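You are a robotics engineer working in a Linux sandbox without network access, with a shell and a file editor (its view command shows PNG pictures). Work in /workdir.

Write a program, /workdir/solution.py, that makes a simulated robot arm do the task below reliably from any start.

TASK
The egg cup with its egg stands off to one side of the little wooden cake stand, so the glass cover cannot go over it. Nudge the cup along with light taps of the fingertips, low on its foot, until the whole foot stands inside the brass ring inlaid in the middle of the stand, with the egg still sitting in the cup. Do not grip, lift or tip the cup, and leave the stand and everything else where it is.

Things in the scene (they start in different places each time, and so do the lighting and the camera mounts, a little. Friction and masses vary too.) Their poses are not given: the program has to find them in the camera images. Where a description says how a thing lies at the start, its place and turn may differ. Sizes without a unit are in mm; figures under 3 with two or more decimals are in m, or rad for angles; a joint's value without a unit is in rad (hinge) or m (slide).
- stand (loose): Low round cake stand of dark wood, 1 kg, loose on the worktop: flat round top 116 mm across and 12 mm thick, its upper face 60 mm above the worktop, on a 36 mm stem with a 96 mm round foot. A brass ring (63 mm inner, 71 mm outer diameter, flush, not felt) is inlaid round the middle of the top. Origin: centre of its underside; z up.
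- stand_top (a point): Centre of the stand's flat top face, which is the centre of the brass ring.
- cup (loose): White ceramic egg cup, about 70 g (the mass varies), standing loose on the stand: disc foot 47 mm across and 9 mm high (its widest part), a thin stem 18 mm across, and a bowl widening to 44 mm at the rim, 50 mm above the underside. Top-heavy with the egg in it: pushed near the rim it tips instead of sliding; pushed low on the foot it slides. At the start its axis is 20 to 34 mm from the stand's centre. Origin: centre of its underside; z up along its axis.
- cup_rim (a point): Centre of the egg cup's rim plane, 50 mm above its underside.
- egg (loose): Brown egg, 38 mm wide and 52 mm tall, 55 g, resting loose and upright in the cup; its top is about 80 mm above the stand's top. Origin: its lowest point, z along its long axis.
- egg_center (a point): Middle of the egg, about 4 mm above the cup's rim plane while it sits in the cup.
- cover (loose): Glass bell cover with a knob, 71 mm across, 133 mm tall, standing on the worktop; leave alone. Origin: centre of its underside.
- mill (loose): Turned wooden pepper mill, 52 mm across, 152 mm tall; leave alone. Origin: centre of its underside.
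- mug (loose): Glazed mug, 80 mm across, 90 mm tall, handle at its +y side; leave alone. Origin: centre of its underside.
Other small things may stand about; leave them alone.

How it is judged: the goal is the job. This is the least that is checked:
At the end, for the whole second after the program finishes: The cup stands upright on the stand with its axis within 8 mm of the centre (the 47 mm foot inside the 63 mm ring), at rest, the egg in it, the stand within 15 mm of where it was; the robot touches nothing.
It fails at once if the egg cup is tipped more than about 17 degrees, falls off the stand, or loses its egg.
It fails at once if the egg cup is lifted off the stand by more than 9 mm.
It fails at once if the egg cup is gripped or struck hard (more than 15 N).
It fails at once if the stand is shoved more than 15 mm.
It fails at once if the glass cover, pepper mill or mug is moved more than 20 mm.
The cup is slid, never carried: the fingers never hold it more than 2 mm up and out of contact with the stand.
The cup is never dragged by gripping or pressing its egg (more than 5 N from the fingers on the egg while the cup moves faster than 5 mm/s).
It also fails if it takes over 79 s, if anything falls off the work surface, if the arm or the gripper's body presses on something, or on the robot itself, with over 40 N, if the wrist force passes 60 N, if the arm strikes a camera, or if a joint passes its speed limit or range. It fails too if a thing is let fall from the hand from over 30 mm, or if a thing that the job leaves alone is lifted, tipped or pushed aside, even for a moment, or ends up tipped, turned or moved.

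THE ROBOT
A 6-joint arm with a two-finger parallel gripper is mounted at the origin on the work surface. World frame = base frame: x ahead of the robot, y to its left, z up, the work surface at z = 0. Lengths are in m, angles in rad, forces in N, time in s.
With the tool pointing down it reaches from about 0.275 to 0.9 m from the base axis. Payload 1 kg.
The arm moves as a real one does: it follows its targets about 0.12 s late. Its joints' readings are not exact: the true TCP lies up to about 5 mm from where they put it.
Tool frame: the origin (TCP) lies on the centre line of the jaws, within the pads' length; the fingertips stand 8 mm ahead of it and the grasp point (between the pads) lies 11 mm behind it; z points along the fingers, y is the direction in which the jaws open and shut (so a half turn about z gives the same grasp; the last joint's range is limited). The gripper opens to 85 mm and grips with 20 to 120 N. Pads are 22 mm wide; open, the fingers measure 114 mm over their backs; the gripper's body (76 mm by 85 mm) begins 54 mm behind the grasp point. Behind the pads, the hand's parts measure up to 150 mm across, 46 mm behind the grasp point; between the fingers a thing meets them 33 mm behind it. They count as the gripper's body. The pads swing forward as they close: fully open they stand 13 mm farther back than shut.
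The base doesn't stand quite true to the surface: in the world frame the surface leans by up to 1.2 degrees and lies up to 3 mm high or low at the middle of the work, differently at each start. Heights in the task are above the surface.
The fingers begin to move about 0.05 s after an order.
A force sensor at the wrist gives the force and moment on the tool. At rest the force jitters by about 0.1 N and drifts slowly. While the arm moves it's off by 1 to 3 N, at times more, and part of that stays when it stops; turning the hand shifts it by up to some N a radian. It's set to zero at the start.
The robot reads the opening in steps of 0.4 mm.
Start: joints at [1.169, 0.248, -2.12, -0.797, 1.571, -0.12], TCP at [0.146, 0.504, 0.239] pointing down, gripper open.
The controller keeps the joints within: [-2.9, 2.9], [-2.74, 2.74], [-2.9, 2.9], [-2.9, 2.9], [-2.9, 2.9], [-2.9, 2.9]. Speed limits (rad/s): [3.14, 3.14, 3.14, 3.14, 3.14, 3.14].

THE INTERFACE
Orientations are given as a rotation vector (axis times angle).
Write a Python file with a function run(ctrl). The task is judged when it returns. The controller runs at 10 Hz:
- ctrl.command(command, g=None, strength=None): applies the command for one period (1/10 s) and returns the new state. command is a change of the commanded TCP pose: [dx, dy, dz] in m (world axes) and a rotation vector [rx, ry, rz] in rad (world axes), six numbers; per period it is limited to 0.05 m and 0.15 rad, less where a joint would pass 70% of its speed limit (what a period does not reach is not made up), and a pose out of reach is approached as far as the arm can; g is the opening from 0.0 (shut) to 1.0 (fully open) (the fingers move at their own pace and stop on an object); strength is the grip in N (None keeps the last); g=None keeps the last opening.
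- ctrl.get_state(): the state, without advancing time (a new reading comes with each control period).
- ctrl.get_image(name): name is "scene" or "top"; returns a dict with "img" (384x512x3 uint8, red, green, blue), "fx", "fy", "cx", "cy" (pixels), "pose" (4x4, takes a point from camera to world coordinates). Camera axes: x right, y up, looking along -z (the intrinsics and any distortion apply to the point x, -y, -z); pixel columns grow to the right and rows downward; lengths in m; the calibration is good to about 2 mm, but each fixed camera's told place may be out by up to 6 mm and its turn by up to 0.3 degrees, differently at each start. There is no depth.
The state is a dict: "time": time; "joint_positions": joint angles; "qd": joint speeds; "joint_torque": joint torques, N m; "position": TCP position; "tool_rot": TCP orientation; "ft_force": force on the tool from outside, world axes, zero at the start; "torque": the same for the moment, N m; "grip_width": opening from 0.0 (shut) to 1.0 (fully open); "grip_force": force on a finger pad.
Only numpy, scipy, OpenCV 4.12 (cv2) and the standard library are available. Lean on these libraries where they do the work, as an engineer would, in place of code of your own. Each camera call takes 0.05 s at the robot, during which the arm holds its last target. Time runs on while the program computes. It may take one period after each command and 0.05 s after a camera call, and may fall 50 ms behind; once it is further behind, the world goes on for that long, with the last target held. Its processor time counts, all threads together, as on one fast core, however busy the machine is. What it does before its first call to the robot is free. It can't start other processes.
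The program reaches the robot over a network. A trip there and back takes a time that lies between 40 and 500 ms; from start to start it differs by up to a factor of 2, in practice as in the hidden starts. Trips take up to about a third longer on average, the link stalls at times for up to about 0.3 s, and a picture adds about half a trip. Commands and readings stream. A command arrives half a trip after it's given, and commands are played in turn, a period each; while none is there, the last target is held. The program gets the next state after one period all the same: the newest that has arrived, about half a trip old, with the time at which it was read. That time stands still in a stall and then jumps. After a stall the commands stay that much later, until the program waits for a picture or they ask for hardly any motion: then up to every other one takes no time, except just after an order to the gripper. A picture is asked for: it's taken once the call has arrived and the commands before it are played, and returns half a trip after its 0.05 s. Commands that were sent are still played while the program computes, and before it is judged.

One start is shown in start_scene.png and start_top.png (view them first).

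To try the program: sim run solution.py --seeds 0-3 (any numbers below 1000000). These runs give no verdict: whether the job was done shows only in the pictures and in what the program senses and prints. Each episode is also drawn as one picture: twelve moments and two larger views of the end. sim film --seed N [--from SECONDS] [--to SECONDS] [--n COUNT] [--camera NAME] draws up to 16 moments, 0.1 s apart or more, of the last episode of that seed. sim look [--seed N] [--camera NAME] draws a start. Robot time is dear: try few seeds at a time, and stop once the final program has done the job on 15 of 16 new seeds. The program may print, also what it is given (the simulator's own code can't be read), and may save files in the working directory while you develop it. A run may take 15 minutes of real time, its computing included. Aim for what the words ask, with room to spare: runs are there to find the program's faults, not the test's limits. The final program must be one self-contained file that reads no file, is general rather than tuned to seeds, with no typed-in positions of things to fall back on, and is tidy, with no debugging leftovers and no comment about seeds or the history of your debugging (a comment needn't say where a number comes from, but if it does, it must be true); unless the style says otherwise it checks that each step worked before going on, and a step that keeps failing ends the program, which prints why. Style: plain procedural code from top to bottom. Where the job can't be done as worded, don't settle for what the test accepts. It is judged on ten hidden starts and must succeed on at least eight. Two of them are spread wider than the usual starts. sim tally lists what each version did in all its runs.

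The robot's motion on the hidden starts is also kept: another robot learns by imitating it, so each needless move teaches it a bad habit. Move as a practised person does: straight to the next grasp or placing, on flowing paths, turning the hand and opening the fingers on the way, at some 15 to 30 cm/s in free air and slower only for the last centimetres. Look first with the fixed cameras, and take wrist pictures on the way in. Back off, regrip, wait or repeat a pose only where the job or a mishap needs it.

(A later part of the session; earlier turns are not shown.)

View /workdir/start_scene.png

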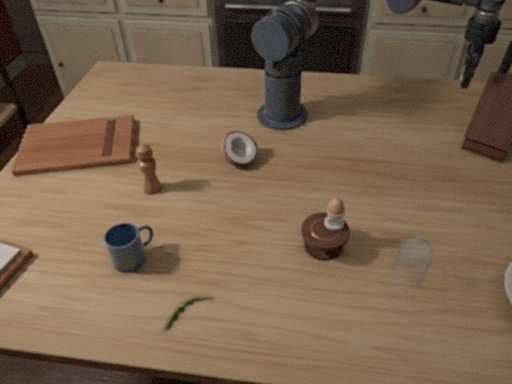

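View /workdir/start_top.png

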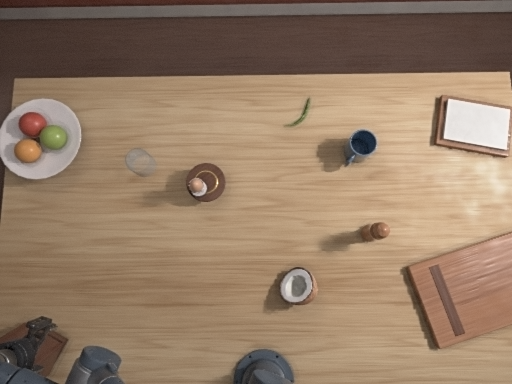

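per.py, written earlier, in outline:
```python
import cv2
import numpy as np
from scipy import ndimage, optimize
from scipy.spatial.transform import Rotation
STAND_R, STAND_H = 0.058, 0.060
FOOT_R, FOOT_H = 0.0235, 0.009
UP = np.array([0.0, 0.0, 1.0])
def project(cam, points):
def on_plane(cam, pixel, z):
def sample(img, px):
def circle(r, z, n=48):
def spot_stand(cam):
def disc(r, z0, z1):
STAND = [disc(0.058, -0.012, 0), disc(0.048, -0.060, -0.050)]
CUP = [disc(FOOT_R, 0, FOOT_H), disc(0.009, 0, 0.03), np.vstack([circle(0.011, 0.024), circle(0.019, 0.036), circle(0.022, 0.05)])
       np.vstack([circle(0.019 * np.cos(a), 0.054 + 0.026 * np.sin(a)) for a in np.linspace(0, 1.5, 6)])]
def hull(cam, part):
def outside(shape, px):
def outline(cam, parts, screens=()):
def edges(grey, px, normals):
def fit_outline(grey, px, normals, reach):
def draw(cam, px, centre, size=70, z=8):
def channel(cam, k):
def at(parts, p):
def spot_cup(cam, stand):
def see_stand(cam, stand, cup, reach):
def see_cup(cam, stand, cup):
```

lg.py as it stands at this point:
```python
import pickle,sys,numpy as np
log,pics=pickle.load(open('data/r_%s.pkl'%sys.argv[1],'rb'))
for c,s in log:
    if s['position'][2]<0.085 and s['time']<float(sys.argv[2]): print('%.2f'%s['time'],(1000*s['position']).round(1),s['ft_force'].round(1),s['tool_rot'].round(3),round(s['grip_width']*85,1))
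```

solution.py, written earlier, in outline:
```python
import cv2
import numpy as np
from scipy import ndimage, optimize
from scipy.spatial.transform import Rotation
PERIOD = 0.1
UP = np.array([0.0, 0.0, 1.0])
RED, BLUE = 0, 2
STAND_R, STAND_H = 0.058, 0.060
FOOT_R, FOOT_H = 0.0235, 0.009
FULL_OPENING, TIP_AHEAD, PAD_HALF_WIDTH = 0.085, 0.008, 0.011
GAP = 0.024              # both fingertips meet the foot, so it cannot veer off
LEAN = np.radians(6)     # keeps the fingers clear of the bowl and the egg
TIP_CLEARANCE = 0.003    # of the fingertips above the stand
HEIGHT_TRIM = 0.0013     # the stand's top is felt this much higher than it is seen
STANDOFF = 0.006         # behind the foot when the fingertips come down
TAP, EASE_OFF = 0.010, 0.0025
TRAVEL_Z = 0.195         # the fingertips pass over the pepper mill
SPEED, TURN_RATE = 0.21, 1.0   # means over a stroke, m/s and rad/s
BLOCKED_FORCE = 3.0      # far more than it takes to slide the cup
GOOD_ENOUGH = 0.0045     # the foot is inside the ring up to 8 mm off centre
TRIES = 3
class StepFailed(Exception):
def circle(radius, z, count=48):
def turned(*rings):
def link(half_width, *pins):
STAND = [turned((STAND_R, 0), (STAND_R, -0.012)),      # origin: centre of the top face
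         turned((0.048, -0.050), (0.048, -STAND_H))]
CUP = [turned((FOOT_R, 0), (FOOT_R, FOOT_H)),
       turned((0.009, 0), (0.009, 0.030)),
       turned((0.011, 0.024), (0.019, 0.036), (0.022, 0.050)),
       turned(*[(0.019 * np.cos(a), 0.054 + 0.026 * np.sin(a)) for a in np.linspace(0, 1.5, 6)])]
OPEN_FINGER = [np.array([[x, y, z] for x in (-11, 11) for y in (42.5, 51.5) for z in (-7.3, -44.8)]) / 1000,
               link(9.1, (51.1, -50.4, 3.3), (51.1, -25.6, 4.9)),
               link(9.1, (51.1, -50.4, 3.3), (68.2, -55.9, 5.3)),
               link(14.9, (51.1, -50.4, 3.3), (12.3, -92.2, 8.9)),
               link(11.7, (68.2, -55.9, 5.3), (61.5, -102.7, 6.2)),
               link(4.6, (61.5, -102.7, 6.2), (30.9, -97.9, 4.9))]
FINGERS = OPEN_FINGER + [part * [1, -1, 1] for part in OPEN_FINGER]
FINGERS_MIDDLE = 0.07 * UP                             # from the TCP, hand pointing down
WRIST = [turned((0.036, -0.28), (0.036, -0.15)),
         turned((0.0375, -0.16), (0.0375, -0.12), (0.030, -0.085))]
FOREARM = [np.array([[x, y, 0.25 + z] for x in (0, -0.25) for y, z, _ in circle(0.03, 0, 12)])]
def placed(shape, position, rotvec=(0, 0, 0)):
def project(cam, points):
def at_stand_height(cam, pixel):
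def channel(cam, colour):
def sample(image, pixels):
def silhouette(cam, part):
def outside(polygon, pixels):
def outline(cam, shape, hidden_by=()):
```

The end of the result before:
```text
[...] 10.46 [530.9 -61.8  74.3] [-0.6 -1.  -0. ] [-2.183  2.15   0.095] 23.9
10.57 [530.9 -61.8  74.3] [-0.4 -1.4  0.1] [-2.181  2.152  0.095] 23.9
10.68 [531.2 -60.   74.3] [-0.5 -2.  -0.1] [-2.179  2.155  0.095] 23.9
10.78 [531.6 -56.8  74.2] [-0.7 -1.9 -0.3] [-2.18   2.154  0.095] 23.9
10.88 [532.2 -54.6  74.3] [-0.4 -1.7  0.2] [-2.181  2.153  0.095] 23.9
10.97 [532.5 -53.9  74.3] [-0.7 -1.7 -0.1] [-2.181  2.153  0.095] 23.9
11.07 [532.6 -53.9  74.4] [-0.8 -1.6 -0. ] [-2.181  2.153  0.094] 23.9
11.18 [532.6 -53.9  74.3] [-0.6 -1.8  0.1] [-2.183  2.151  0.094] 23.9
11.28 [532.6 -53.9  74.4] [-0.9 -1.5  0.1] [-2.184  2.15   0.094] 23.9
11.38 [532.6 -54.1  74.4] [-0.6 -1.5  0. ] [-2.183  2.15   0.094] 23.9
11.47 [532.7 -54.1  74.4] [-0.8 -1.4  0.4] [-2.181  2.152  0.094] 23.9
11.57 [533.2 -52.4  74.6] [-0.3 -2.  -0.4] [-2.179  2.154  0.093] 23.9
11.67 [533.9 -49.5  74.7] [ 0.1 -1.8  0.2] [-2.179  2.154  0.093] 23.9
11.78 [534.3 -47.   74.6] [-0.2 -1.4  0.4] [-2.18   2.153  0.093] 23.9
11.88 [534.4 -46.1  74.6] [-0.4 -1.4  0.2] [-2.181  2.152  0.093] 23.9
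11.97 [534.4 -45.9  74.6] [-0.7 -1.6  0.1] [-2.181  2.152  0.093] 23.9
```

```bash
cd /workdir; cat > vr.py <<'E'
import pickle,sys
from solution import *
from per import draw
class C:
    def __init__(s,d): s.d=d
    def get_image(s,n): return s.d
rows=[]
for k in sys.argv[1:]:
    log,pics=pickle.load(open('data/r_%s.pkl'%k,'rb')); tops=[p[1] for p in pics if p[0]=='top']; ims=[]; near=None
    for t in tops[:1]+tops[2:]:
        _,st,cup=find_stand_and_cup(C(t),near); near=st
        print(k,(1000*(cup-st)).round(1),fit_cup(t,st,cup)[1])
        rows.append(draw(t,np.vstack([outline(t,placed(CUP,cup))[0],outline(t,placed(STAND,st))[0]]),project(t,st),50,9))
while len(rows)%4: rows.append(rows[0]*0)
cv2.imwrite('v.png',np.vstack([np.hstack(rows[i:i+4]) for i in range(0,len(rows),4)])[...,::-1])
E
python3 vr.py 59743e 294f84 d6fe35
```

View /workdir/v.png

View /workdir/pics/part_0_6.png

```text
59743e [ -5.9 -31.2   0. ] 0.9534883720930233
59743e [-4.8 -1.2  0. ] 0.9649122807017544
59743e [ 5.9 -0.4  0. ] 0.7719298245614035
59743e [0.4 0.4 0. ] 0.8596491228070176
294f84 [-24.3  -4.3  -0. ] 0.847457627118644
294f84 [ 0.3 -0.7  0. ] 0.8305084745762712
d6fe35 [32.   1.2  0. ] 0.9473684210526315
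d6fe35 [ 1.9 -0.8  0. ] 0.75
```

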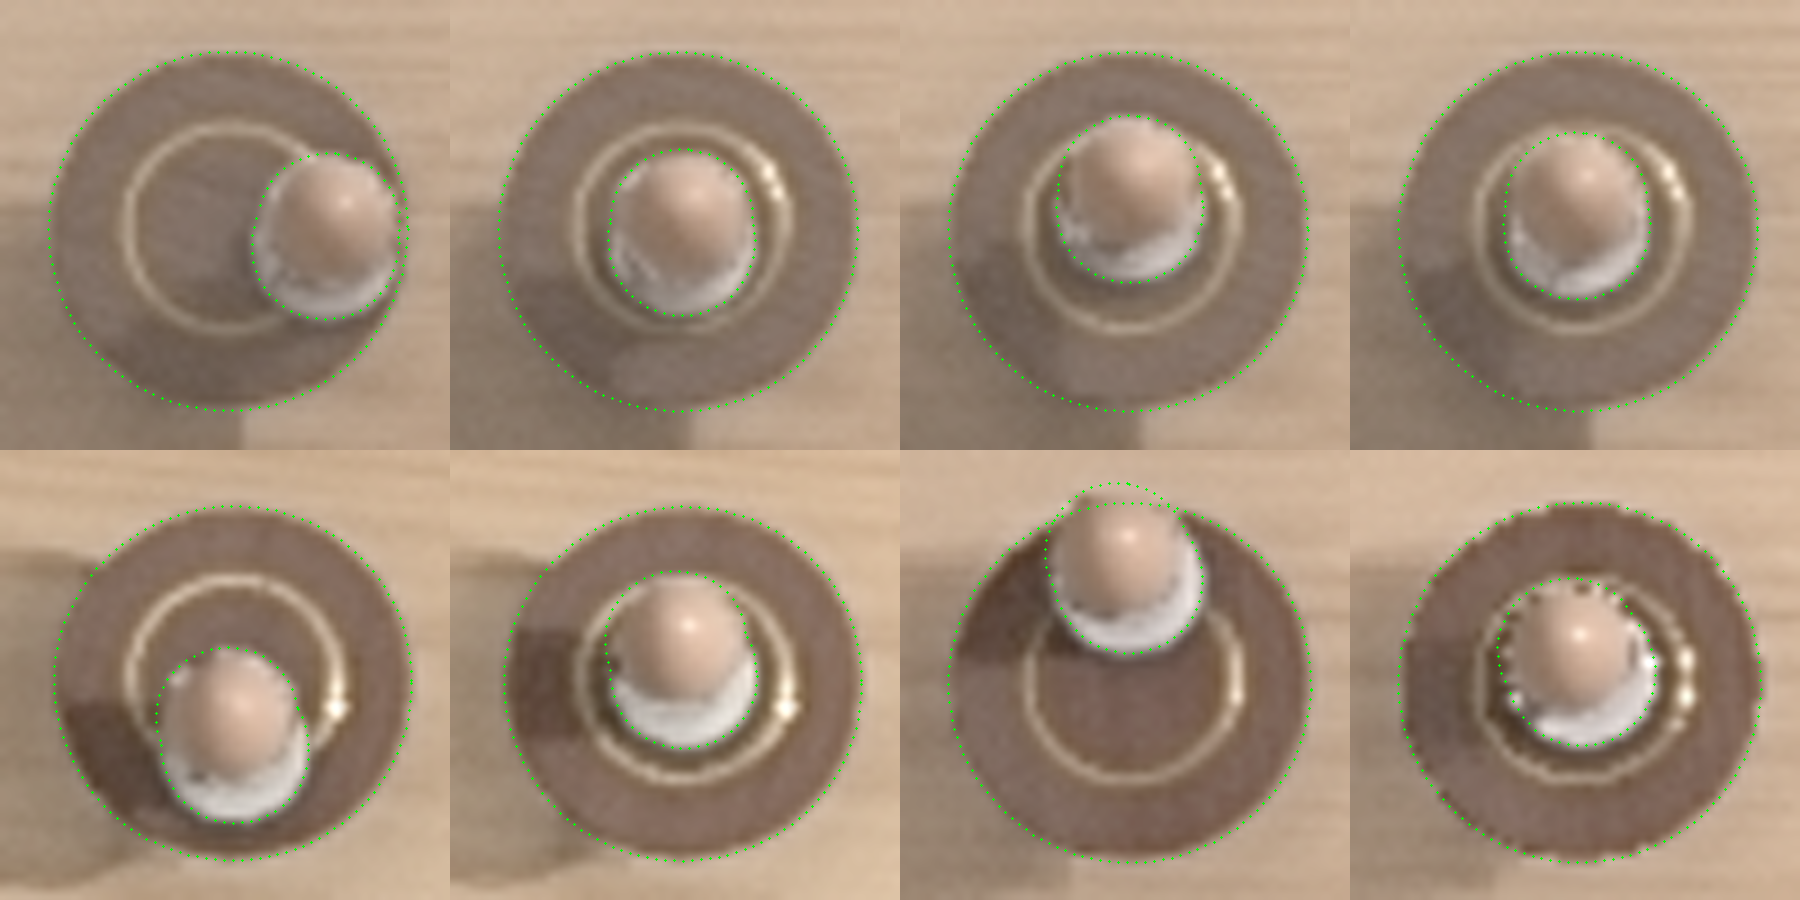

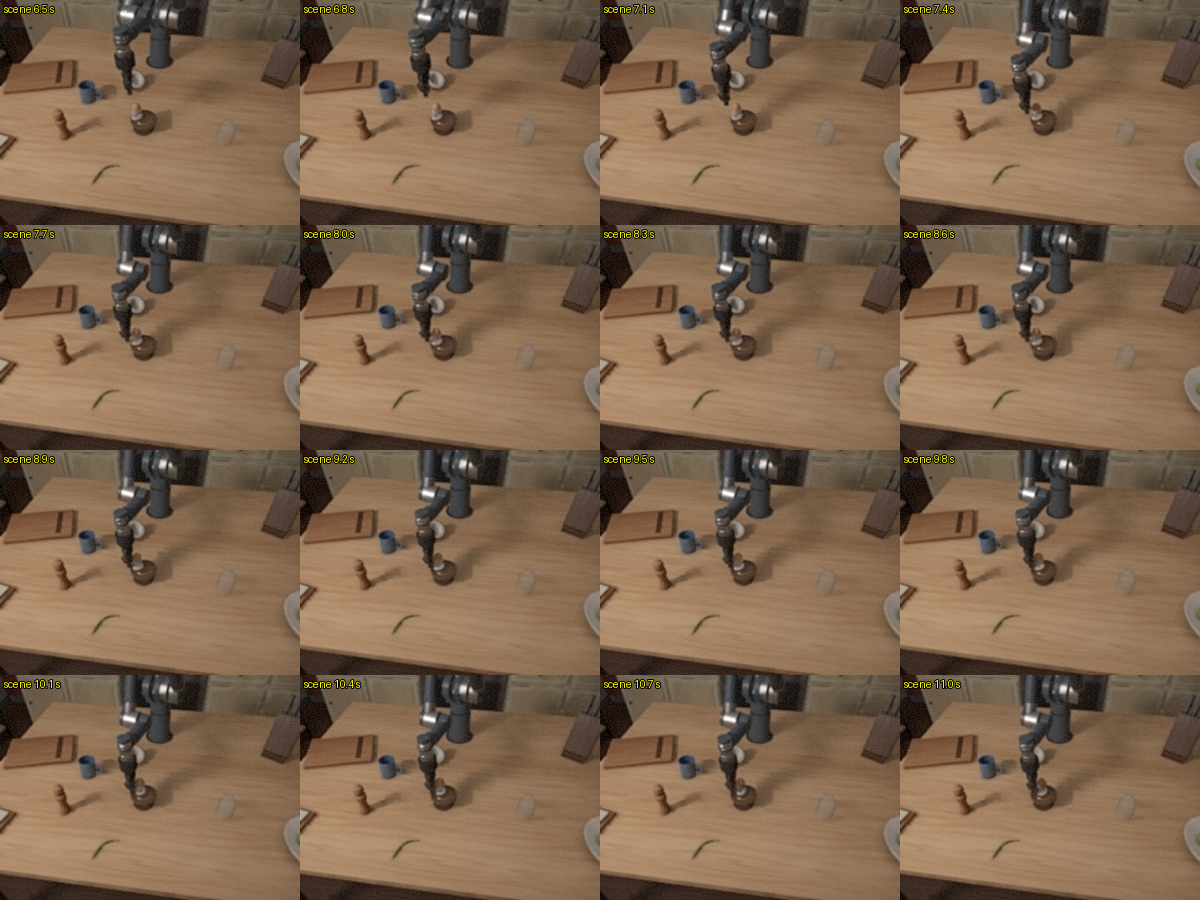

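```bash
cd /workdir; cat > yw.py <<'E'
from solution import *
from per import draw
import pickle,glob
def fingers(g):
    dy=g/2-42.5; L=np.hypot(37,44); dz=np.sqrt(L*L-(37+dy)**2)-44
    a=lambda y,z,r:(y+dy,z+dz,r)
    c=np.array([68.2+dy,-55.9+dz]); d=np.array([30.9,-97.9]); l1=np.hypot(30.6,4.8); l2=np.hypot(6.7,46.8)
    k=optimize.fsolve(lambda k:[np.linalg.norm(k-d)-l1,np.linalg.norm(k-c)-l2],[60,-85])
    F=[np.array([[x,y+dy,z+dz] for x in(-11,11) for y in(42.5,51.5) for z in(-7.3,-44.8)])/1000,
      link(9.1,a(51.1,-50.4,3.3),a(51.1,-25.6,4.9)),link(9.1,a(51.1,-50.4,3.3),a(68.2,-55.9,5.3)),link(14.9,a(51.1,-50.4,3.3),(12.3,-92.2,8.9)),
      link(11.7,a(68.2,-55.9,5.3),(*k,6.2)),link(4.6,(*k,6.2),(30.9,-97.9,4.9))]
    return F+[p*[1,-1,1] for p in F]
ims=[]
for f in sorted(glob.glob('data/p_*.pkl')):
    d=pickle.load(open(f,'rb')); o=[]
    for i,g in((1,85),(2,23.9)):
        p=d['pics'][i]; s=p['s']; cam=p['scene']
        px,n=outline(cam,placed(fingers(g),s['position'],s['tool_rot']),placed(WRIST,s['position'],s['tool_rot']))
        sh,m=fit_outline(channel(cam,0),px,n,7); k=1000*np.linalg.norm(s['position']-cam['pose'][:3,3])/cam['fx']
        o.append(((sh*k).round(1),round(m,2),round(np.degrees(s['joint_positions'][5]))))
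    ims.append(draw(cam,px+sh,project(cam,s['position']+[0,0,0.06]),80,7))
    print(f,o)
cv2.imwrite('v.png',np.vstack([np.hstack(ims[i:i+3]) for i in(0,3)])[...,::-1])
d=pickle.load(open('data/probe0.pkl','rb'))
for p in d['pics'][1:8]:
    s=p['s']; cam=p['scene']
    px,n=outline(cam,placed(fingers(26.2),s['position'],s['tool_rot']),placed(WRIST,s['position'],s['tool_rot']))
    sh,m=fit_outline(channel(cam,0),px,n,7); k=1000*np.linalg.norm(s['position']-cam['pose'][:3,3])/cam['fx']
    print(p['tag'],(sh*k).round(1),round(m,2))
E
python3 yw.py; python3 lg.py 294f84 13; python3 lg.py d6fe35 14
```

View /workdir/v.png

```text
data/p_59743e.pkl [(array([2.9, 1.7]), np.float64(0.83), 0), (array([2. , 2.9]), np.float64(0.79), -81)]
data/p_84777f.pkl [(array([-1.2, -2.7]), np.float64(0.73), 0), (array([-2., -3.]), np.float64(0.76), -104)]
data/p_97def8.pkl [(array([7.8, 2.4]), np.float64(0.8), 0), (array([6.9, 3.5]), np.float64(0.82), -12)]
data/p_d95317.pkl [(array([-0. ,  1.6]), np.float64(0.79), 0), (array([0.2, 3.1]), np.float64(0.78), -16)]
data/p_e15309.pkl [(array([3.4, 2.9]), np.float64(0.8), 0), (array([3.3, 3.7]), np.float64(0.74), -68)]
data/p_f2ceeb.pkl [(array([ 3.2, -7.8]), np.float64(0.76), 0), (array([ 2.7, -7.2]), np.float64(0.77), -77)]
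mid [ 4.4 -7.3] 0.82
near0 [ 4.1 -5.4] 0.77
near-30 [ 2.1 -5.8] 0.65
near-60 [ 5.6 -5.5] 0.7
near-90 [ 4.6 -6.5] 0.56
hover [ 5.1 -5.8] 0.7
hover [ 3.9 -5.9] 0.8
6.18 [506.5  63.1  82.7] [-0.3  0.  -0.7] [-3.118 -0.269 -0.166] 23.9
6.28 [506.1  63.3  79.2] [-0.6 -0.7  0.2] [-3.118 -0.27  -0.166] 23.9
6.38 [505.9  63.4  78.1] [-0.3 -0.4  0.1] [-3.117 -0.27  -0.166] 23.9
6.48 [505.7  63.5  77.9] [-0.3 -0.3  0.6] [-3.117 -0.27  -0.166] 23.9
6.58 [505.5  63.5  77.6] [-0.1 -0.3  0.4] [-3.117 -0.27  -0.166] 23.9
6.68 [505.3  63.5  77.4] [ 0.  -0.4  0.4] [-3.117 -0.27  -0.165] 23.9
6.79 [505.1  63.5  77.2] [-0.1 -0.3  0.4] [-3.117 -0.27  -0.164] 23.9
6.88 [505.1  63.5  77.1] [ 0.  -0.5  0.4] [-3.117 -0.27  -0.164] 23.9
6.97 [505.   63.5  77. ] [ 0.  -0.3  0.5] [-3.117 -0.27  -0.164] 23.9
7.08 [505.   63.5  77. ] [-0.  -0.4  0.4] [-3.117 -0.27  -0.163] 23.9
7.18 [505.   63.5  77. ] [ 0.2 -0.6  0.5] [-3.117 -0.27  -0.163] 23.9
7.28 [505.   63.6  76.9] [ 0.1 -0.5  0.5] [-3.117 -0.27  -0.163] 23.9
7.38 [507.   64.2  77.1] [0.  0.1 0.2] [-3.116 -0.272 -0.165] 23.9
7.48 [510.6  65.   77.1] [-0.2 -0.4 -0.2] [-3.116 -0.272 -0.165] 23.9
7.58 [513.9  65.7  76.9] [-0.4 -0.3  0.2] [-3.116 -0.272 -0.164] 23.9
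7.68 [517.   66.2  77. ] [-0.3 -0.1 -0.1] [-3.116 -0.272 -0.164] 23.9
7.79 [518.4  66.5  77. ] [-0.3 -0.4  0.2] [-3.116 -0.272 -0.164] 23.9
7.88 [518.6  66.5  77. ] [-0.7 -0.2  0.4] [-3.116 -0.272 -0.164] 23.9
7.97 [518.6  66.5  76.9] [-0.6 -0.4  0.4] [-3.116 -0.272 -0.164] 23.9
8.08 [517.9  66.5  76.7] [-0.1 -0.3  0.5] [-3.116 -0.272 -0.162] 23.9
8.18 [516.7  66.5  76.2] [-0.5 -0.6 -0.6] [-3.116 -0.272 -0.159] 23.9
8.27 [516.9  66.6  76.4] [-0.1 -0.8  0.1] [-3.116 -0.272 -0.16 ] 23.9
8.38 [518.   66.6  76.8] [-0.7 -0.6 -1.3] [-3.116 -0.272 -0.163] 23.9
8.48 [522.2  66.9  77.6] [-0.4 -0.2 -0.1] [-3.116 -0.271 -0.166] 23.9
8.57 [524.6  67.3  77.5] [-0.5 -0.4  0.6] [-3.116 -0.271 -0.166] 23.9
8.68 [526.4  67.7  77.3] [-0.6 -0.6  0.6] [-3.116 -0.271 -0.165] 23.9
8.78 [526.8  67.8  77.2] [-0.7 -0.8  1. ] [-3.116 -0.272 -0.165] 23.9
8.88 [526.8  67.8  77.2] [-0.7 -0.8  0.7] [-3.116 -0.271 -0.165] 23.9
8.97 [526.5  67.8  77.1] [ 0.2 -0.3  0.8] [-3.116 -0.272 -0.164] 23.9
9.08 [524.6  67.8  76.1] [-0.3 -0.  -0.3] [-3.116 -0.271 -0.158] 23.9
9.18 [524.8  67.8  76.3] [ 0.2 -0.2 -0.2] [-3.116 -0.271 -0.159] 23.9
9.28 [526.3  67.8  76.8] [-0.6 -0.7 -0.3] [-3.117 -0.272 -0.163] 23.9
9.38 [530.2  68.3  77.3] [-0.7 -0.2  0.2] [-3.116 -0.272 -0.166] 23.9
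9.48 [533.   68.8  77.2] [-0.6 -0.8  0.5] [-3.116 -0.272 -0.165] 23.9
9.58 [534.6  69.2  77.2] [-0.5 -0.2  0.3] [-3.116 -0.272 -0.165] 23.9
9.69 [534.9  69.2  77.1] [-0.9 -0.3  1. ] [-3.117 -0.272 -0.164] 23.9
9.77 [535.   69.3  77.1] [-0.9 -0.4  1. ] [-3.117 -0.272 -0.164] 23.9
9.88 [535.   69.3  77.1] [-0.8 -0.5  1. ] [-3.117 -0.272 -0.164] 23.9
9.98 [535.   69.3  77.1] [-0.2 -0.5  0.9] [-3.117 -0.272 -0.164] 23.9
10.09 [530.6  69.3  75.9] [-0.4 -0.5 -1.7] [-3.116 -0.271 -0.152] 23.9
10.19 [528.8  69.2  83.7] [-0.5 -0.5 -0.6] [-3.116 -0.273 -0.16 ] 23.9
6.31 [592.3 122.9  79.6] [ 0.1  1.7 -0.4] [ 3.135  0.06  -0.169] 23.9
6.42 [592.3 122.7  74.7] [-0.2  1.1 -0.1] [ 3.135  0.06  -0.166] 23.9
6.51 [592.5 122.5  73.8] [0.3 0.7 0. ] [ 3.135  0.059 -0.164] 23.9
6.62 [592.7 122.4  73.7] [0.2 1.1 0.3] [ 3.135  0.059 -0.162] 23.9
6.72 [592.4 122.4  73.5] [-0.1  1.1  0.3] [ 3.135  0.059 -0.163] 23.9
6.82 [592.3 122.3  73.3] [0.  0.8 0.1] [ 3.135  0.059 -0.163] 23.9
6.92 [592.3 122.3  73.2] [-0.1  1.   0.3] [ 3.135  0.059 -0.164] 23.9
7.00 [592.2 122.3  73.1] [0.  1.1 0.2] [ 3.135  0.059 -0.164] 23.9
7.13 [592.1 122.3  73. ] [-0.1  1.2  0.1] [ 3.135  0.059 -0.164] 23.9
7.22 [592.1 122.3  73. ] [-0.3  1.  -0.1] [ 3.135  0.059 -0.164] 23.9
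7.33 [591.5 122.2  72.7] [ 0.5  0.9 -0.2] [ 3.135  0.059 -0.164] 23.9
7.42 [589.6 122.   71.6] [-0.4  1.1 -0. ] [ 3.134  0.059 -0.167] 23.9
7.53 [585.5 121.6  70.3] [-0.1  1.   0.6] [ 3.134  0.058 -0.172] 23.9
7.62 [582.7 121.4  71.5] [ 0.3  1.2 -0.2] [ 3.134  0.058 -0.168] 23.9
7.72 [580.1 121.1  72.2] [-0.4  1.6 -0.4] [ 3.135  0.057 -0.167] 23.9
7.83 [578.7 121.   72.6] [0.1 1.5 0.3] [ 3.135  0.057 -0.165] 23.9
7.92 [578.5 121.   72.8] [0.1 0.7 0.1] [ 3.135  0.057 -0.165] 23.9
8.03 [578.5 121.   72.8] [ 0.   1.1 -0.1] [ 3.135  0.057 -0.165] 23.9
8.12 [579.  121.   73.1] [-0.7  1.3 -0.1] [ 3.135  0.057 -0.163] 23.9
8.22 [580.9 121.2  74.3] [-0.1  0.7  0.4] [ 3.135  0.057 -0.157] 23.9
8.32 [580.8 121.2  74.2] [-0.4  1.2  0.1] [ 3.135  0.057 -0.158] 23.9
8.43 [580.2 121.5  74.1] [0.5 1.6 0.6] [ 3.135  0.058 -0.159] 23.9
8.50 [576.3 121.4  72. ] [-0.3  1.3 -0.7] [ 3.134  0.058 -0.169] 23.9
8.62 [572.4 121.4  72. ] [-0.   1.   0.6] [ 3.134  0.059 -0.169] 23.9
8.72 [570.5 121.4  72.4] [ 0.   1.4 -0.2] [ 3.134  0.059 -0.167] 23.9
8.82 [570.3 121.4  72.7] [-0.1  1.3  0.1] [ 3.134  0.059 -0.166] 23.9
8.93 [570.3 121.4  72.7] [ 0.1  1.5 -0.3] [ 3.134  0.059 -0.166] 23.9
9.03 [570.7 121.4  72.9] [-0.   1.2 -0.4] [ 3.134  0.059 -0.165] 23.9
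9.12 [572.4 121.6  74. ] [0.4 0.4 0.4] [ 3.135  0.059 -0.159] 23.9
9.22 [572.4 121.6  73.9] [-0.4  1.1 -0. ] [ 3.135  0.059 -0.16 ] 23.9
9.32 [572.  121.5  73.9] [0.8 1.2 1. ] [ 3.135  0.059 -0.16 ] 23.9
9.41 [568.  121.2  72.1] [ 0.3  1.3 -0.5] [ 3.134  0.059 -0.169] 23.9
9.53 [564.5 121.1  72.3] [-0.8  1.9 -0.1] [ 3.134  0.059 -0.167] 23.9
9.62 [562.6 121.   72.5] [-0.1  1.3 -0.3] [ 3.134  0.059 -0.167] 23.9
9.72 [562.3 121.1  72.8] [-0.1  1.1  0. ] [ 3.134  0.059 -0.165] 23.9
9.82 [562.3 121.   72.8] [0.2 1.  0.1] [ 3.134  0.059 -0.165] 23.9
9.93 [562.5 121.1  72.8] [-0.3  1.3 -0.2] [ 3.134  0.059 -0.165] 23.9
10.03 [564.2 121.3  73.9] [0.  1.1 0.2] [ 3.135  0.059 -0.159] 23.9
10.12 [564.5 121.3  74. ] [-0.7  1.2  0.1] [ 3.135  0.059 -0.159] 23.9
10.22 [564.5 121.3  74.1] [0.3 1.1 0.5] [ 3.135  0.059 -0.159] 23.9
10.32 [560.3 120.9  72.1] [ 0.7  1.5 -0.6] [ 3.134  0.059 -0.169] 23.9
10.40 [557.4 120.8  72. ] [0.1 1.7 0.1] [ 3.134  0.059 -0.169] 23.9
10.53 [554.8 120.8  72.4] [-0.4  1.2 -0.3] [ 3.134  0.059 -0.167] 23.9
10.62 [554.2 120.8  72.7] [0.3 1.  0.1] [ 3.135  0.059 -0.166] 23.9
10.72 [554.2 120.8  72.9] [ 0.   0.9 -0. ] [ 3.135  0.059 -0.165] 23.9
10.82 [554.1 120.8  72.9] [ 0.1  1.3 -0. ] [ 3.135  0.059 -0.165] 23.9
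10.92 [554.1 120.8  72.9] [0.2 1.2 0.1] [ 3.135  0.059 -0.165] 23.9
11.02 [554.9 121.   73.2] [-0.3  1.7 -0.2] [ 3.135  0.059 -0.163] 23.9
11.02 [554.9 121.   73.2] [-0.3  1.7 -0.2] [ 3.135  0.059 -0.163] 23.9
11.02 [554.9 121.   73.2] [-0.3  1.7 -0.2] [ 3.135  0.059 -0.163] 23.9
```

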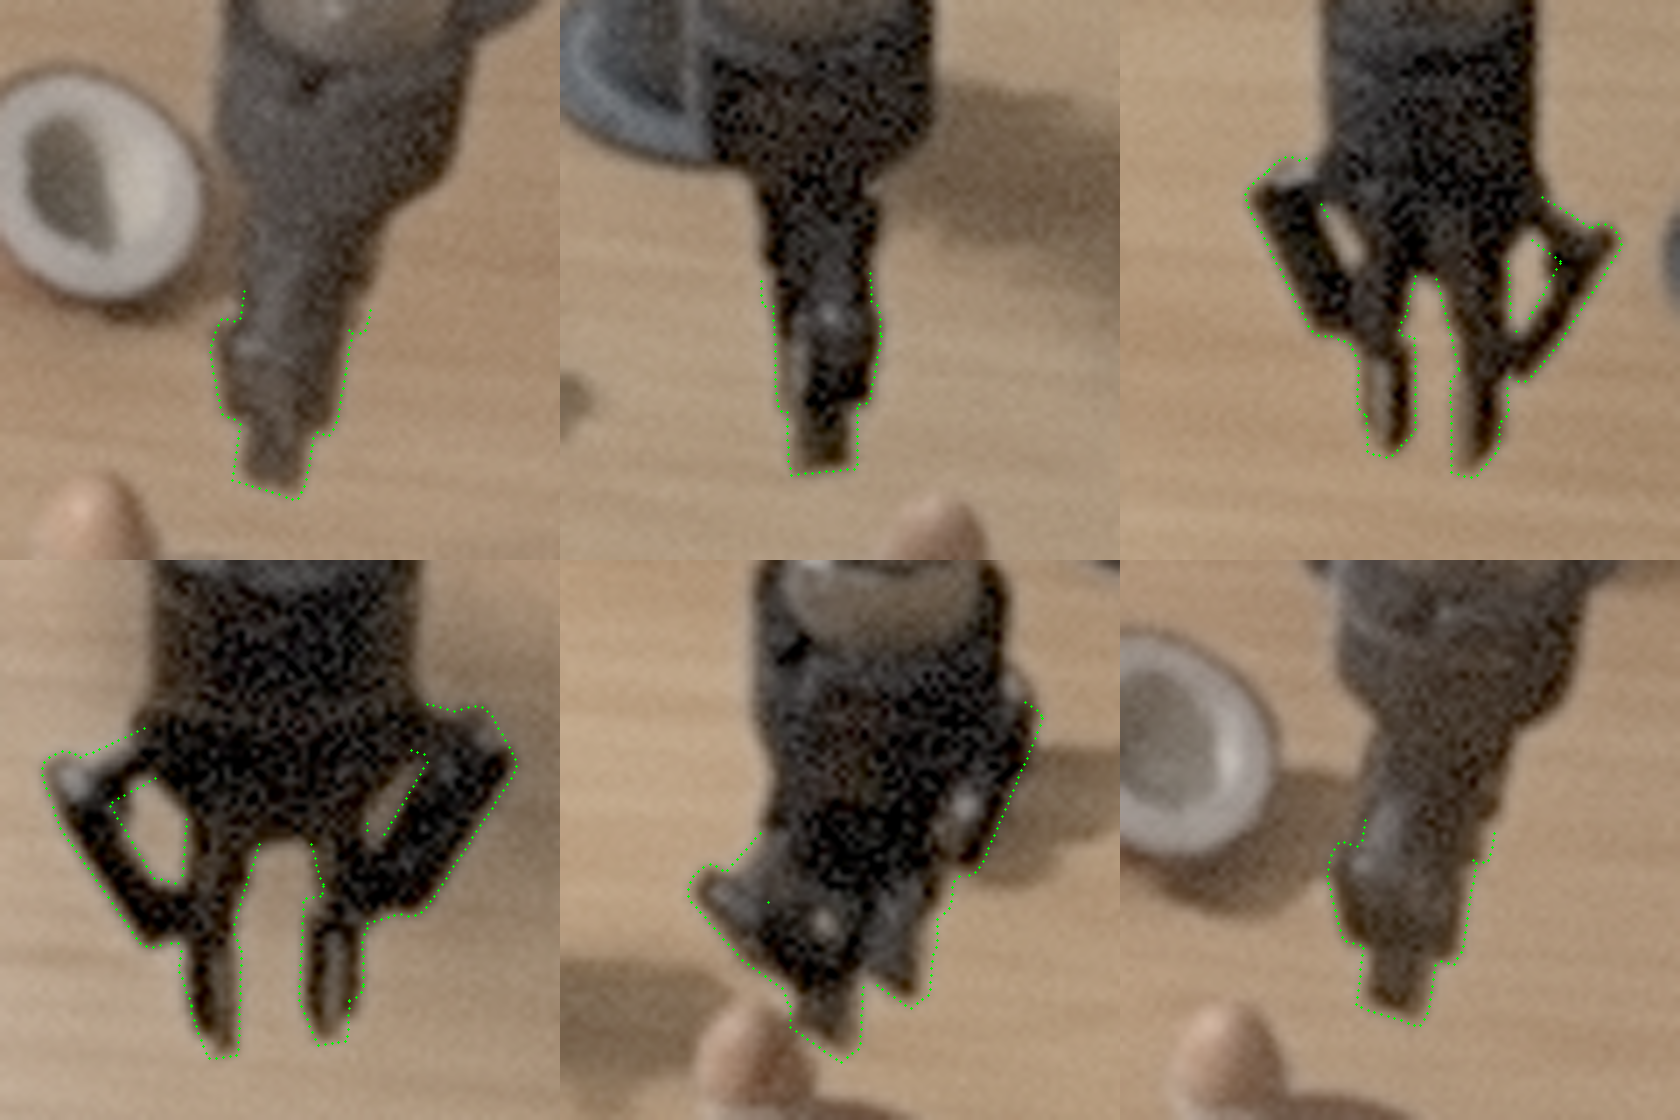

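```bash
cd /workdir; python3 - <<'E'
import pickle,numpy as np
log,pics=pickle.load(open('data/r_59743e.pkl','rb'))
for c,s in log:
    if 11.9<s['time']<14.2 or 6.5<s['time']<7.7: print('%.2f'%s['time'],(1000*s['position']).round(1),s['ft_force'].round(1),s['torque'].round(2),s['joint_positions'].round(3),s['grip_force'])
E
sim film --seed 6 --from 11.8 --to 13.6 --n 4;sim film --seed 6 --from 11.9 --to 12.0 --n 1
```

```text
6.57 [527.3 -73.4 198.8] [-0.6 -2.5  0.2] [-0.16  0.02  0.03] [-0.293  0.346 -2.143 -0.902  1.658  1.165] 0.0
6.67 [526.6 -79.1 195.6] [-0.5 -1.7  0.3] [-0.15  0.03  0.04] [-0.305  0.353 -2.142 -0.903  1.662  1.21 ] 0.0
6.78 [528.4 -82.3 190.7] [ 0.3 -1.3  1.4] [-0.14 -0.01  0.04] [-0.311  0.368 -2.143 -0.922  1.664  1.232] 0.0
6.87 [529.  -83.2 181.7] [ 0.  -1.7  0.5] [-0.11  0.04  0.04] [-0.312  0.391 -2.15  -0.954  1.665  1.24 ] 0.0
6.96 [528.6 -83.3 168.2] [-0.6 -1.1  1.7] [-0.12  0.04  0.04] [-0.313  0.423 -2.161 -0.995  1.665  1.243] 0.0
7.08 [528.8 -83.3 148. ] [-1.3 -0.7  0.7] [-0.11  0.04  0.06] [-0.313  0.474 -2.175 -1.059  1.665  1.243] 0.0
7.17 [528.7 -83.3 129. ] [-0.4 -1.5  0.6] [-0.12  0.04  0.06] [-0.313  0.524 -2.185 -1.118  1.665  1.244] 0.0
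7.27 [528.5 -83.3 112.4] [-0.7 -0.7 -0.5] [-0.13  0.04  0.05] [-0.313  0.569 -2.192 -1.168  1.665  1.244] 0.0
7.38 [528.3 -83.2  95.7] [-0.2 -0.9 -0.2] [-0.12  0.01  0.04] [-0.313  0.615 -2.197 -1.218  1.665  1.244] 0.0
7.47 [528.2 -83.2  84.5] [ 0.3 -1.8 -0.9] [-0.13  0.02  0.06] [-0.313  0.646 -2.198 -1.251  1.665  1.244] 0.0
7.56 [528.1 -83.   78.9] [-0.6 -2.  -0.9] [-0.11  0.01  0.04] [-0.313  0.662 -2.2   -1.269  1.666  1.244] 0.0
7.67 [527.9 -83.   75.7] [-0.  -1.1 -0.1] [-0.12  0.03  0.03] [-0.313  0.672 -2.201 -1.282  1.666  1.244] 0.0
11.97 [534.4 -45.9  74.6] [-0.7 -1.6  0.1] [-0.17  0.03  0.06] [-0.243  0.679 -2.2   -1.295  1.667  1.314] 0.12270165025256574
12.07 [534.4 -45.9  74.6] [-0.8 -1.4  0.1] [-0.16  0.03  0.05] [-0.243  0.679 -2.2   -1.296  1.667  1.314] 0.11286512017250061
12.17 [534.4 -46.   74.6] [-0.3 -0.7 -0. ] [-0.1   0.02  0.05] [-0.243  0.679 -2.2   -1.296  1.668  1.311] 0.03449791751336306
12.22 [534.1 -47.4  74.9] [-0.4 -1.  -0.3] [-0.12  0.01  0.05] [-0.246  0.678 -2.201 -1.294  1.668  1.308] 0.0
12.22 [534.1 -47.4  74.9] [-0.4 -1.  -0.3] [-0.12  0.01  0.05] [-0.246  0.678 -2.201 -1.294  1.668  1.308] 0.0
12.47 [532.3 -52.2 105.8] [-0.3 -0.8 -1.1] [-0.14  0.03  0.04] [-0.255  0.588 -2.198 -1.196  1.668  1.3  ] 0.0
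12.57 [534.7 -52.6 129.3] [ 0.2 -1.3  2.6] [-0.09 -0.06  0.05] [-0.255  0.528 -2.189 -1.138  1.668  1.3  ] 0.0
12.66 [532.  -52.5 142.3] [-1.7 -1.8 -0.9] [-0.16  0.09  0.06] [-0.256  0.488 -2.182 -1.082  1.667  1.3  ] 0.0
12.78 [533.5 -52.8 169.1] [-0.5 -2.5  1.1] [-0.17  0.    0.03] [-0.256  0.423 -2.164 -1.005  1.667  1.3  ] 0.0
12.87 [533.4 -48.9 184.3] [-2.3 -1.6  0.9] [-0.17  0.01  0.04] [-0.249  0.386 -2.155 -0.962  1.667  1.311] 0.0
12.97 [532.6 -33.9 192.8] [-1.2 -2.7  0.2] [-0.17  0.06  0.04] [-0.222  0.362 -2.155 -0.941  1.667  1.34 ] 0.0
13.07 [531.9  -4.  196.1] [ 1.8 -2.5  0.2] [-0.17  0.01  0.06] [-0.166  0.352 -2.16  -0.939  1.668  1.396] 0.0
13.17 [528.7  30.1 194.8] [ 1.1 -0.3 -0.9] [-0.15  0.02  0.05] [-0.103  0.351 -2.168 -0.946  1.668  1.459] 0.0
13.28 [526.6  72.8 196.7] [-0.2 -2.2 -1. ] [-0.09 -0.    0.05] [-0.022  0.351 -2.17  -0.959  1.668  1.538] 0.0
13.90 [520.9 143.4 195.1] [-0.5 -1.4  0.3] [-0.13  0.02  0.05] [ 0.113  0.37  -2.154 -0.975  1.666  1.672] 0.0
13.99 [520.9 143.6 195. ] [-0.4 -1.3  0.1] [-0.13  0.02  0.06] [ 0.113  0.371 -2.154 -0.975  1.666  1.673] 0.0
14.08 [520.9 143.8 195. ] [-0.6 -1.6 -0.1] [-0.13  0.02  0.06] [ 0.114  0.371 -2.154 -0.975  1.666  1.673] 0.0
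picture: /workdir/pics/part_1_6.png
picture: /workdir/pics/part_2_6.png
```

```bash
cd /workdir; python3 - <<'E'
import pickle,numpy as np
for k in('59743e','294f84','d6fe35'):
    log,pics=pickle.load(open('data/r_%s.pkl'%k,'rb')); print(k)
    print(' '.join('%.1f:%.2f'%(s['time'],s['grip_force']) for c,s in log if s['position'][2]<0.085 or s['grip_force']>0))
E
```

View /workdir/pics/part_1_6.png

```text
59743e
7.5:0.00 7.6:0.00 7.7:0.00 7.8:0.00 7.9:0.00 8.0:0.00 8.1:0.00 8.2:0.00 8.3:0.00 8.4:0.00 8.5:0.00 8.6:0.00 8.7:0.00 8.8:0.00 8.9:0.10 9.0:0.13 9.1:0.11 9.2:0.12 9.3:0.10 9.4:0.09 9.4:0.05 9.6:0.00 9.7:0.00 9.8:0.12 9.9:0.11 10.0:0.12 10.1:0.13 10.2:0.11 10.3:0.11 10.3:0.12 10.5:0.02 10.6:0.01 10.7:0.10 10.8:0.13 10.9:0.12 11.0:0.12 11.1:0.08 11.2:0.08 11.3:0.04 11.4:0.01 11.5:0.01 11.6:0.08 11.7:0.12 11.8:0.11 11.9:0.12 12.0:0.12 12.1:0.11 12.2:0.03 12.2:0.00 12.2:0.00 16.8:0.00 16.9:0.00 17.0:0.00 17.1:0.00 17.1:0.00 17.3:0.00 17.4:0.00 17.5:0.00 17.6:0.00 17.7:0.00 17.8:0.00 17.9:0.00 18.0:0.00 18.1:0.00 18.2:0.21 18.3:0.10 18.4:0.11 18.5:0.11 18.6:0.12 18.7:0.13 18.8:0.12 18.9:0.08 19.0:0.00 19.1:0.00 22.5:0.00 22.6:0.00 22.7:0.00 22.8:0.00 22.9:0.00 23.0:0.00 23.1:0.00 23.2:0.00 23.3:0.00 23.4:0.00 23.5:0.00 23.6:0.00 23.7:0.00 23.8:0.00 23.9:0.04 24.0:0.10 24.1:0.11 24.2:0.12 24.3:0.10 24.4:0.11 24.5:0.00 24.6:0.00
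294f84
6.2:0.00 6.3:0.00 6.4:0.00 6.5:0.00 6.6:0.00 6.7:0.00 6.8:0.00 6.9:0.00 7.0:0.00 7.1:0.00 7.2:0.00 7.3:0.00 7.4:0.00 7.5:0.08 7.6:0.14 7.7:0.15 7.8:0.17 7.9:0.17 8.0:0.17 8.1:0.02 8.2:0.00 8.3:0.00 8.4:0.03 8.5:0.13 8.6:0.25 8.7:0.36 8.8:0.45 8.9:0.44 9.0:0.23 9.1:0.00 9.2:0.00 9.3:0.23 9.4:0.16 9.5:0.23 9.6:0.30 9.7:0.39 9.8:0.42 9.9:0.42 10.0:0.39 10.1:0.00 10.2:0.00
d6fe35
6.3:0.00 6.4:0.00 6.5:0.00 6.6:0.00 6.7:0.00 6.8:0.00 6.9:0.00 7.0:0.00 7.1:0.00 7.2:0.00 7.3:0.00 7.4:0.00 7.5:0.00 7.6:0.10 7.7:0.10 7.8:0.11 7.9:0.09 8.0:0.10 8.1:0.00 8.2:0.00 8.3:0.00 8.4:0.00 8.5:0.20 8.6:0.10 8.7:0.11 8.8:0.09 8.9:0.08 9.0:0.00 9.1:0.00 9.2:0.00 9.3:0.00 9.4:0.09 9.5:0.09 9.6:0.10 9.7:0.09 9.8:0.08 9.9:0.03 10.0:0.00 10.1:0.00 10.2:0.00 10.3:0.15 10.4:0.14 10.5:0.10 10.6:0.11 10.7:0.12 10.8:0.11 10.9:0.11 11.0:0.00 11.0:0.00 11.0:0.00
```

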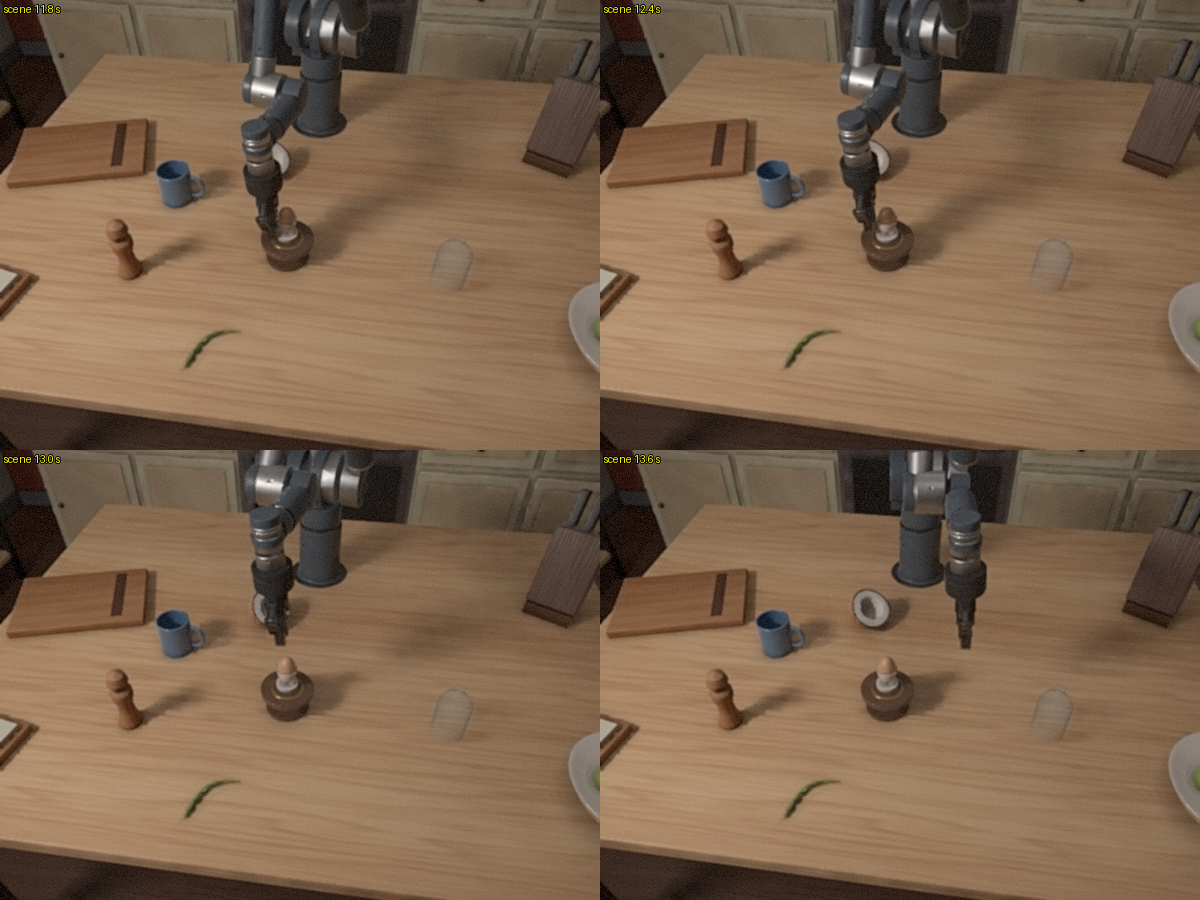

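```bash
cd /workdir; cat > zoom.py <<'E'
import subprocess,sys,cv2,numpy as np
seed=sys.argv[1]; rows=[]
for cam,(u,v) in(('scene',eval(sys.argv[2])),('top',eval(sys.argv[3]))):
    r=[]
    for t in sys.argv[4:]:
        o=subprocess.run(['sim','film','--seed',seed,'--from',t,'--to',str(float(t)+.1),'--n','1','--camera',cam],capture_output=True,text=True).stdout
        im=cv2.imread(o.split()[-1]); k=im.shape[1]/512; h=int(40*k); print(im.shape)
        r.append(cv2.resize(im[int(v*k)-h:int(v*k)+h,int(u*k)-h:int(u*k)+h],(400,400),interpolation=cv2.INTER_CUBIC))
    rows.append(np.hstack(r))
cv2.imwrite('v.png',np.uint8(255*(np.vstack(rows)/255.)**.7))
E
python3 zoom.py 6 240,195 256,195 8.4 9.2 10.2 12.0 13.5
```

View /workdir/v.png

```text
(450, 1200, 3)
(450, 1200, 3)
(450, 1200, 3)
(450, 1200, 3)
(450, 1200, 3)
(450, 1200, 3)
(450, 1200, 3)
(450, 1200, 3)
(450, 1200, 3)
(450, 1200, 3)
```

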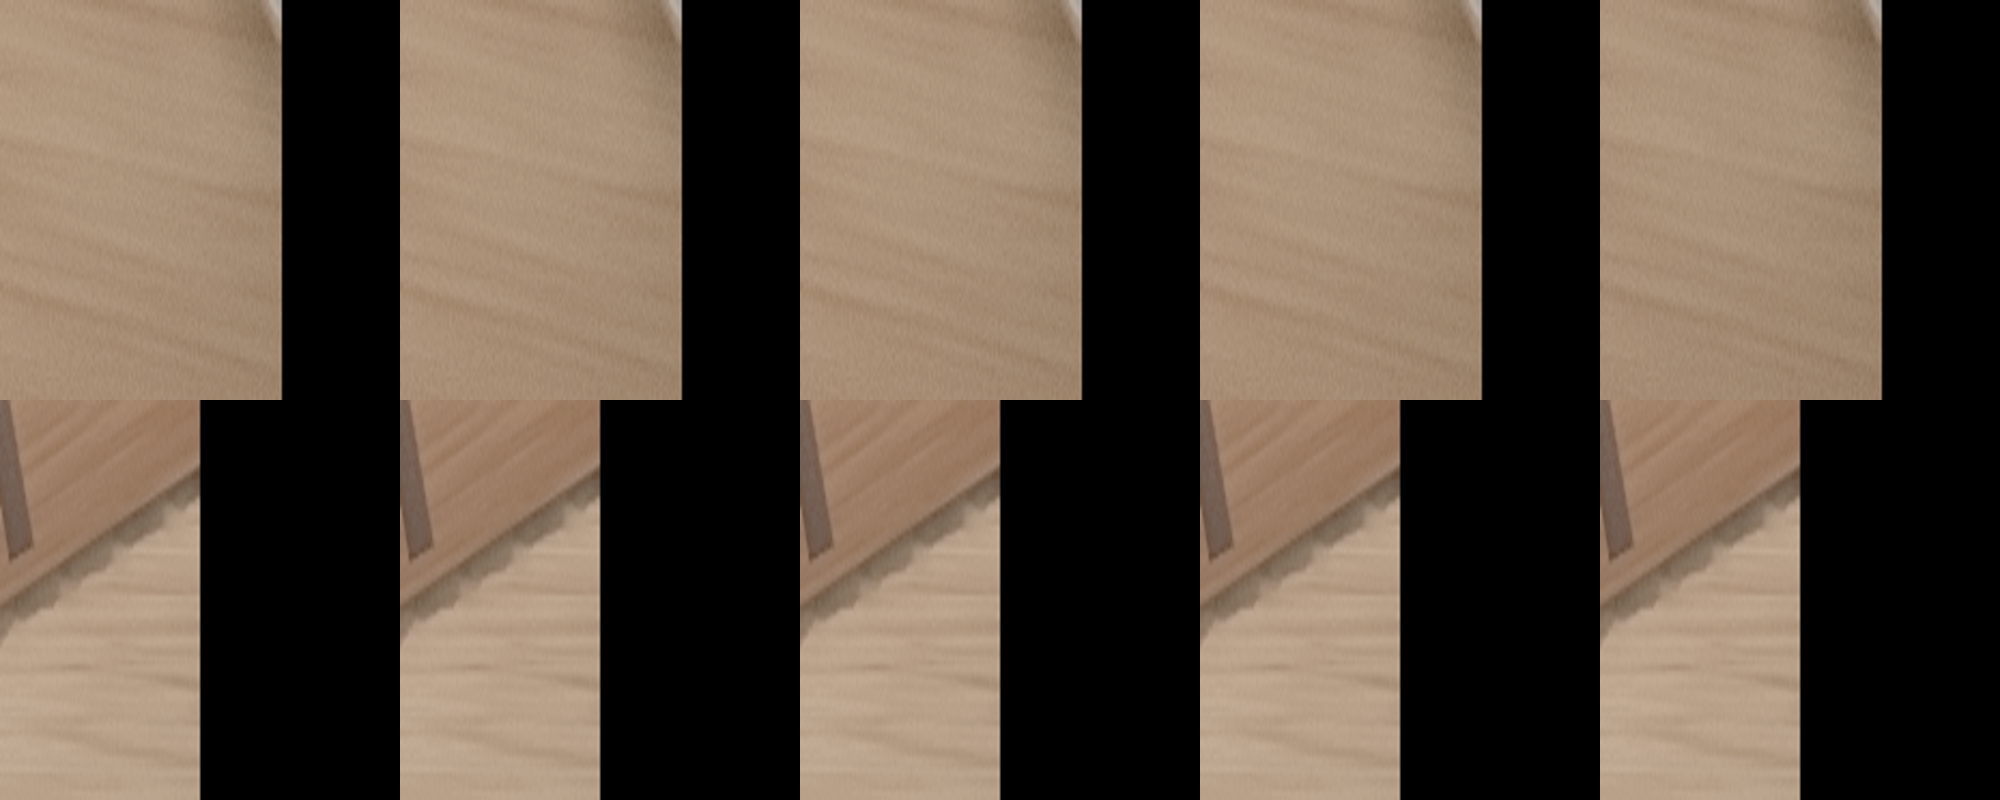

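```bash
cd /workdir; sed -i 's/k=im.shape\[1\]\/512/k=600\/512/; s/; print(im.shape)//' zoom.py; python3 zoom.py 6 240,195 256,195 8.4 9.2 10.2 12.0 13.5
```

View /workdir/v.png

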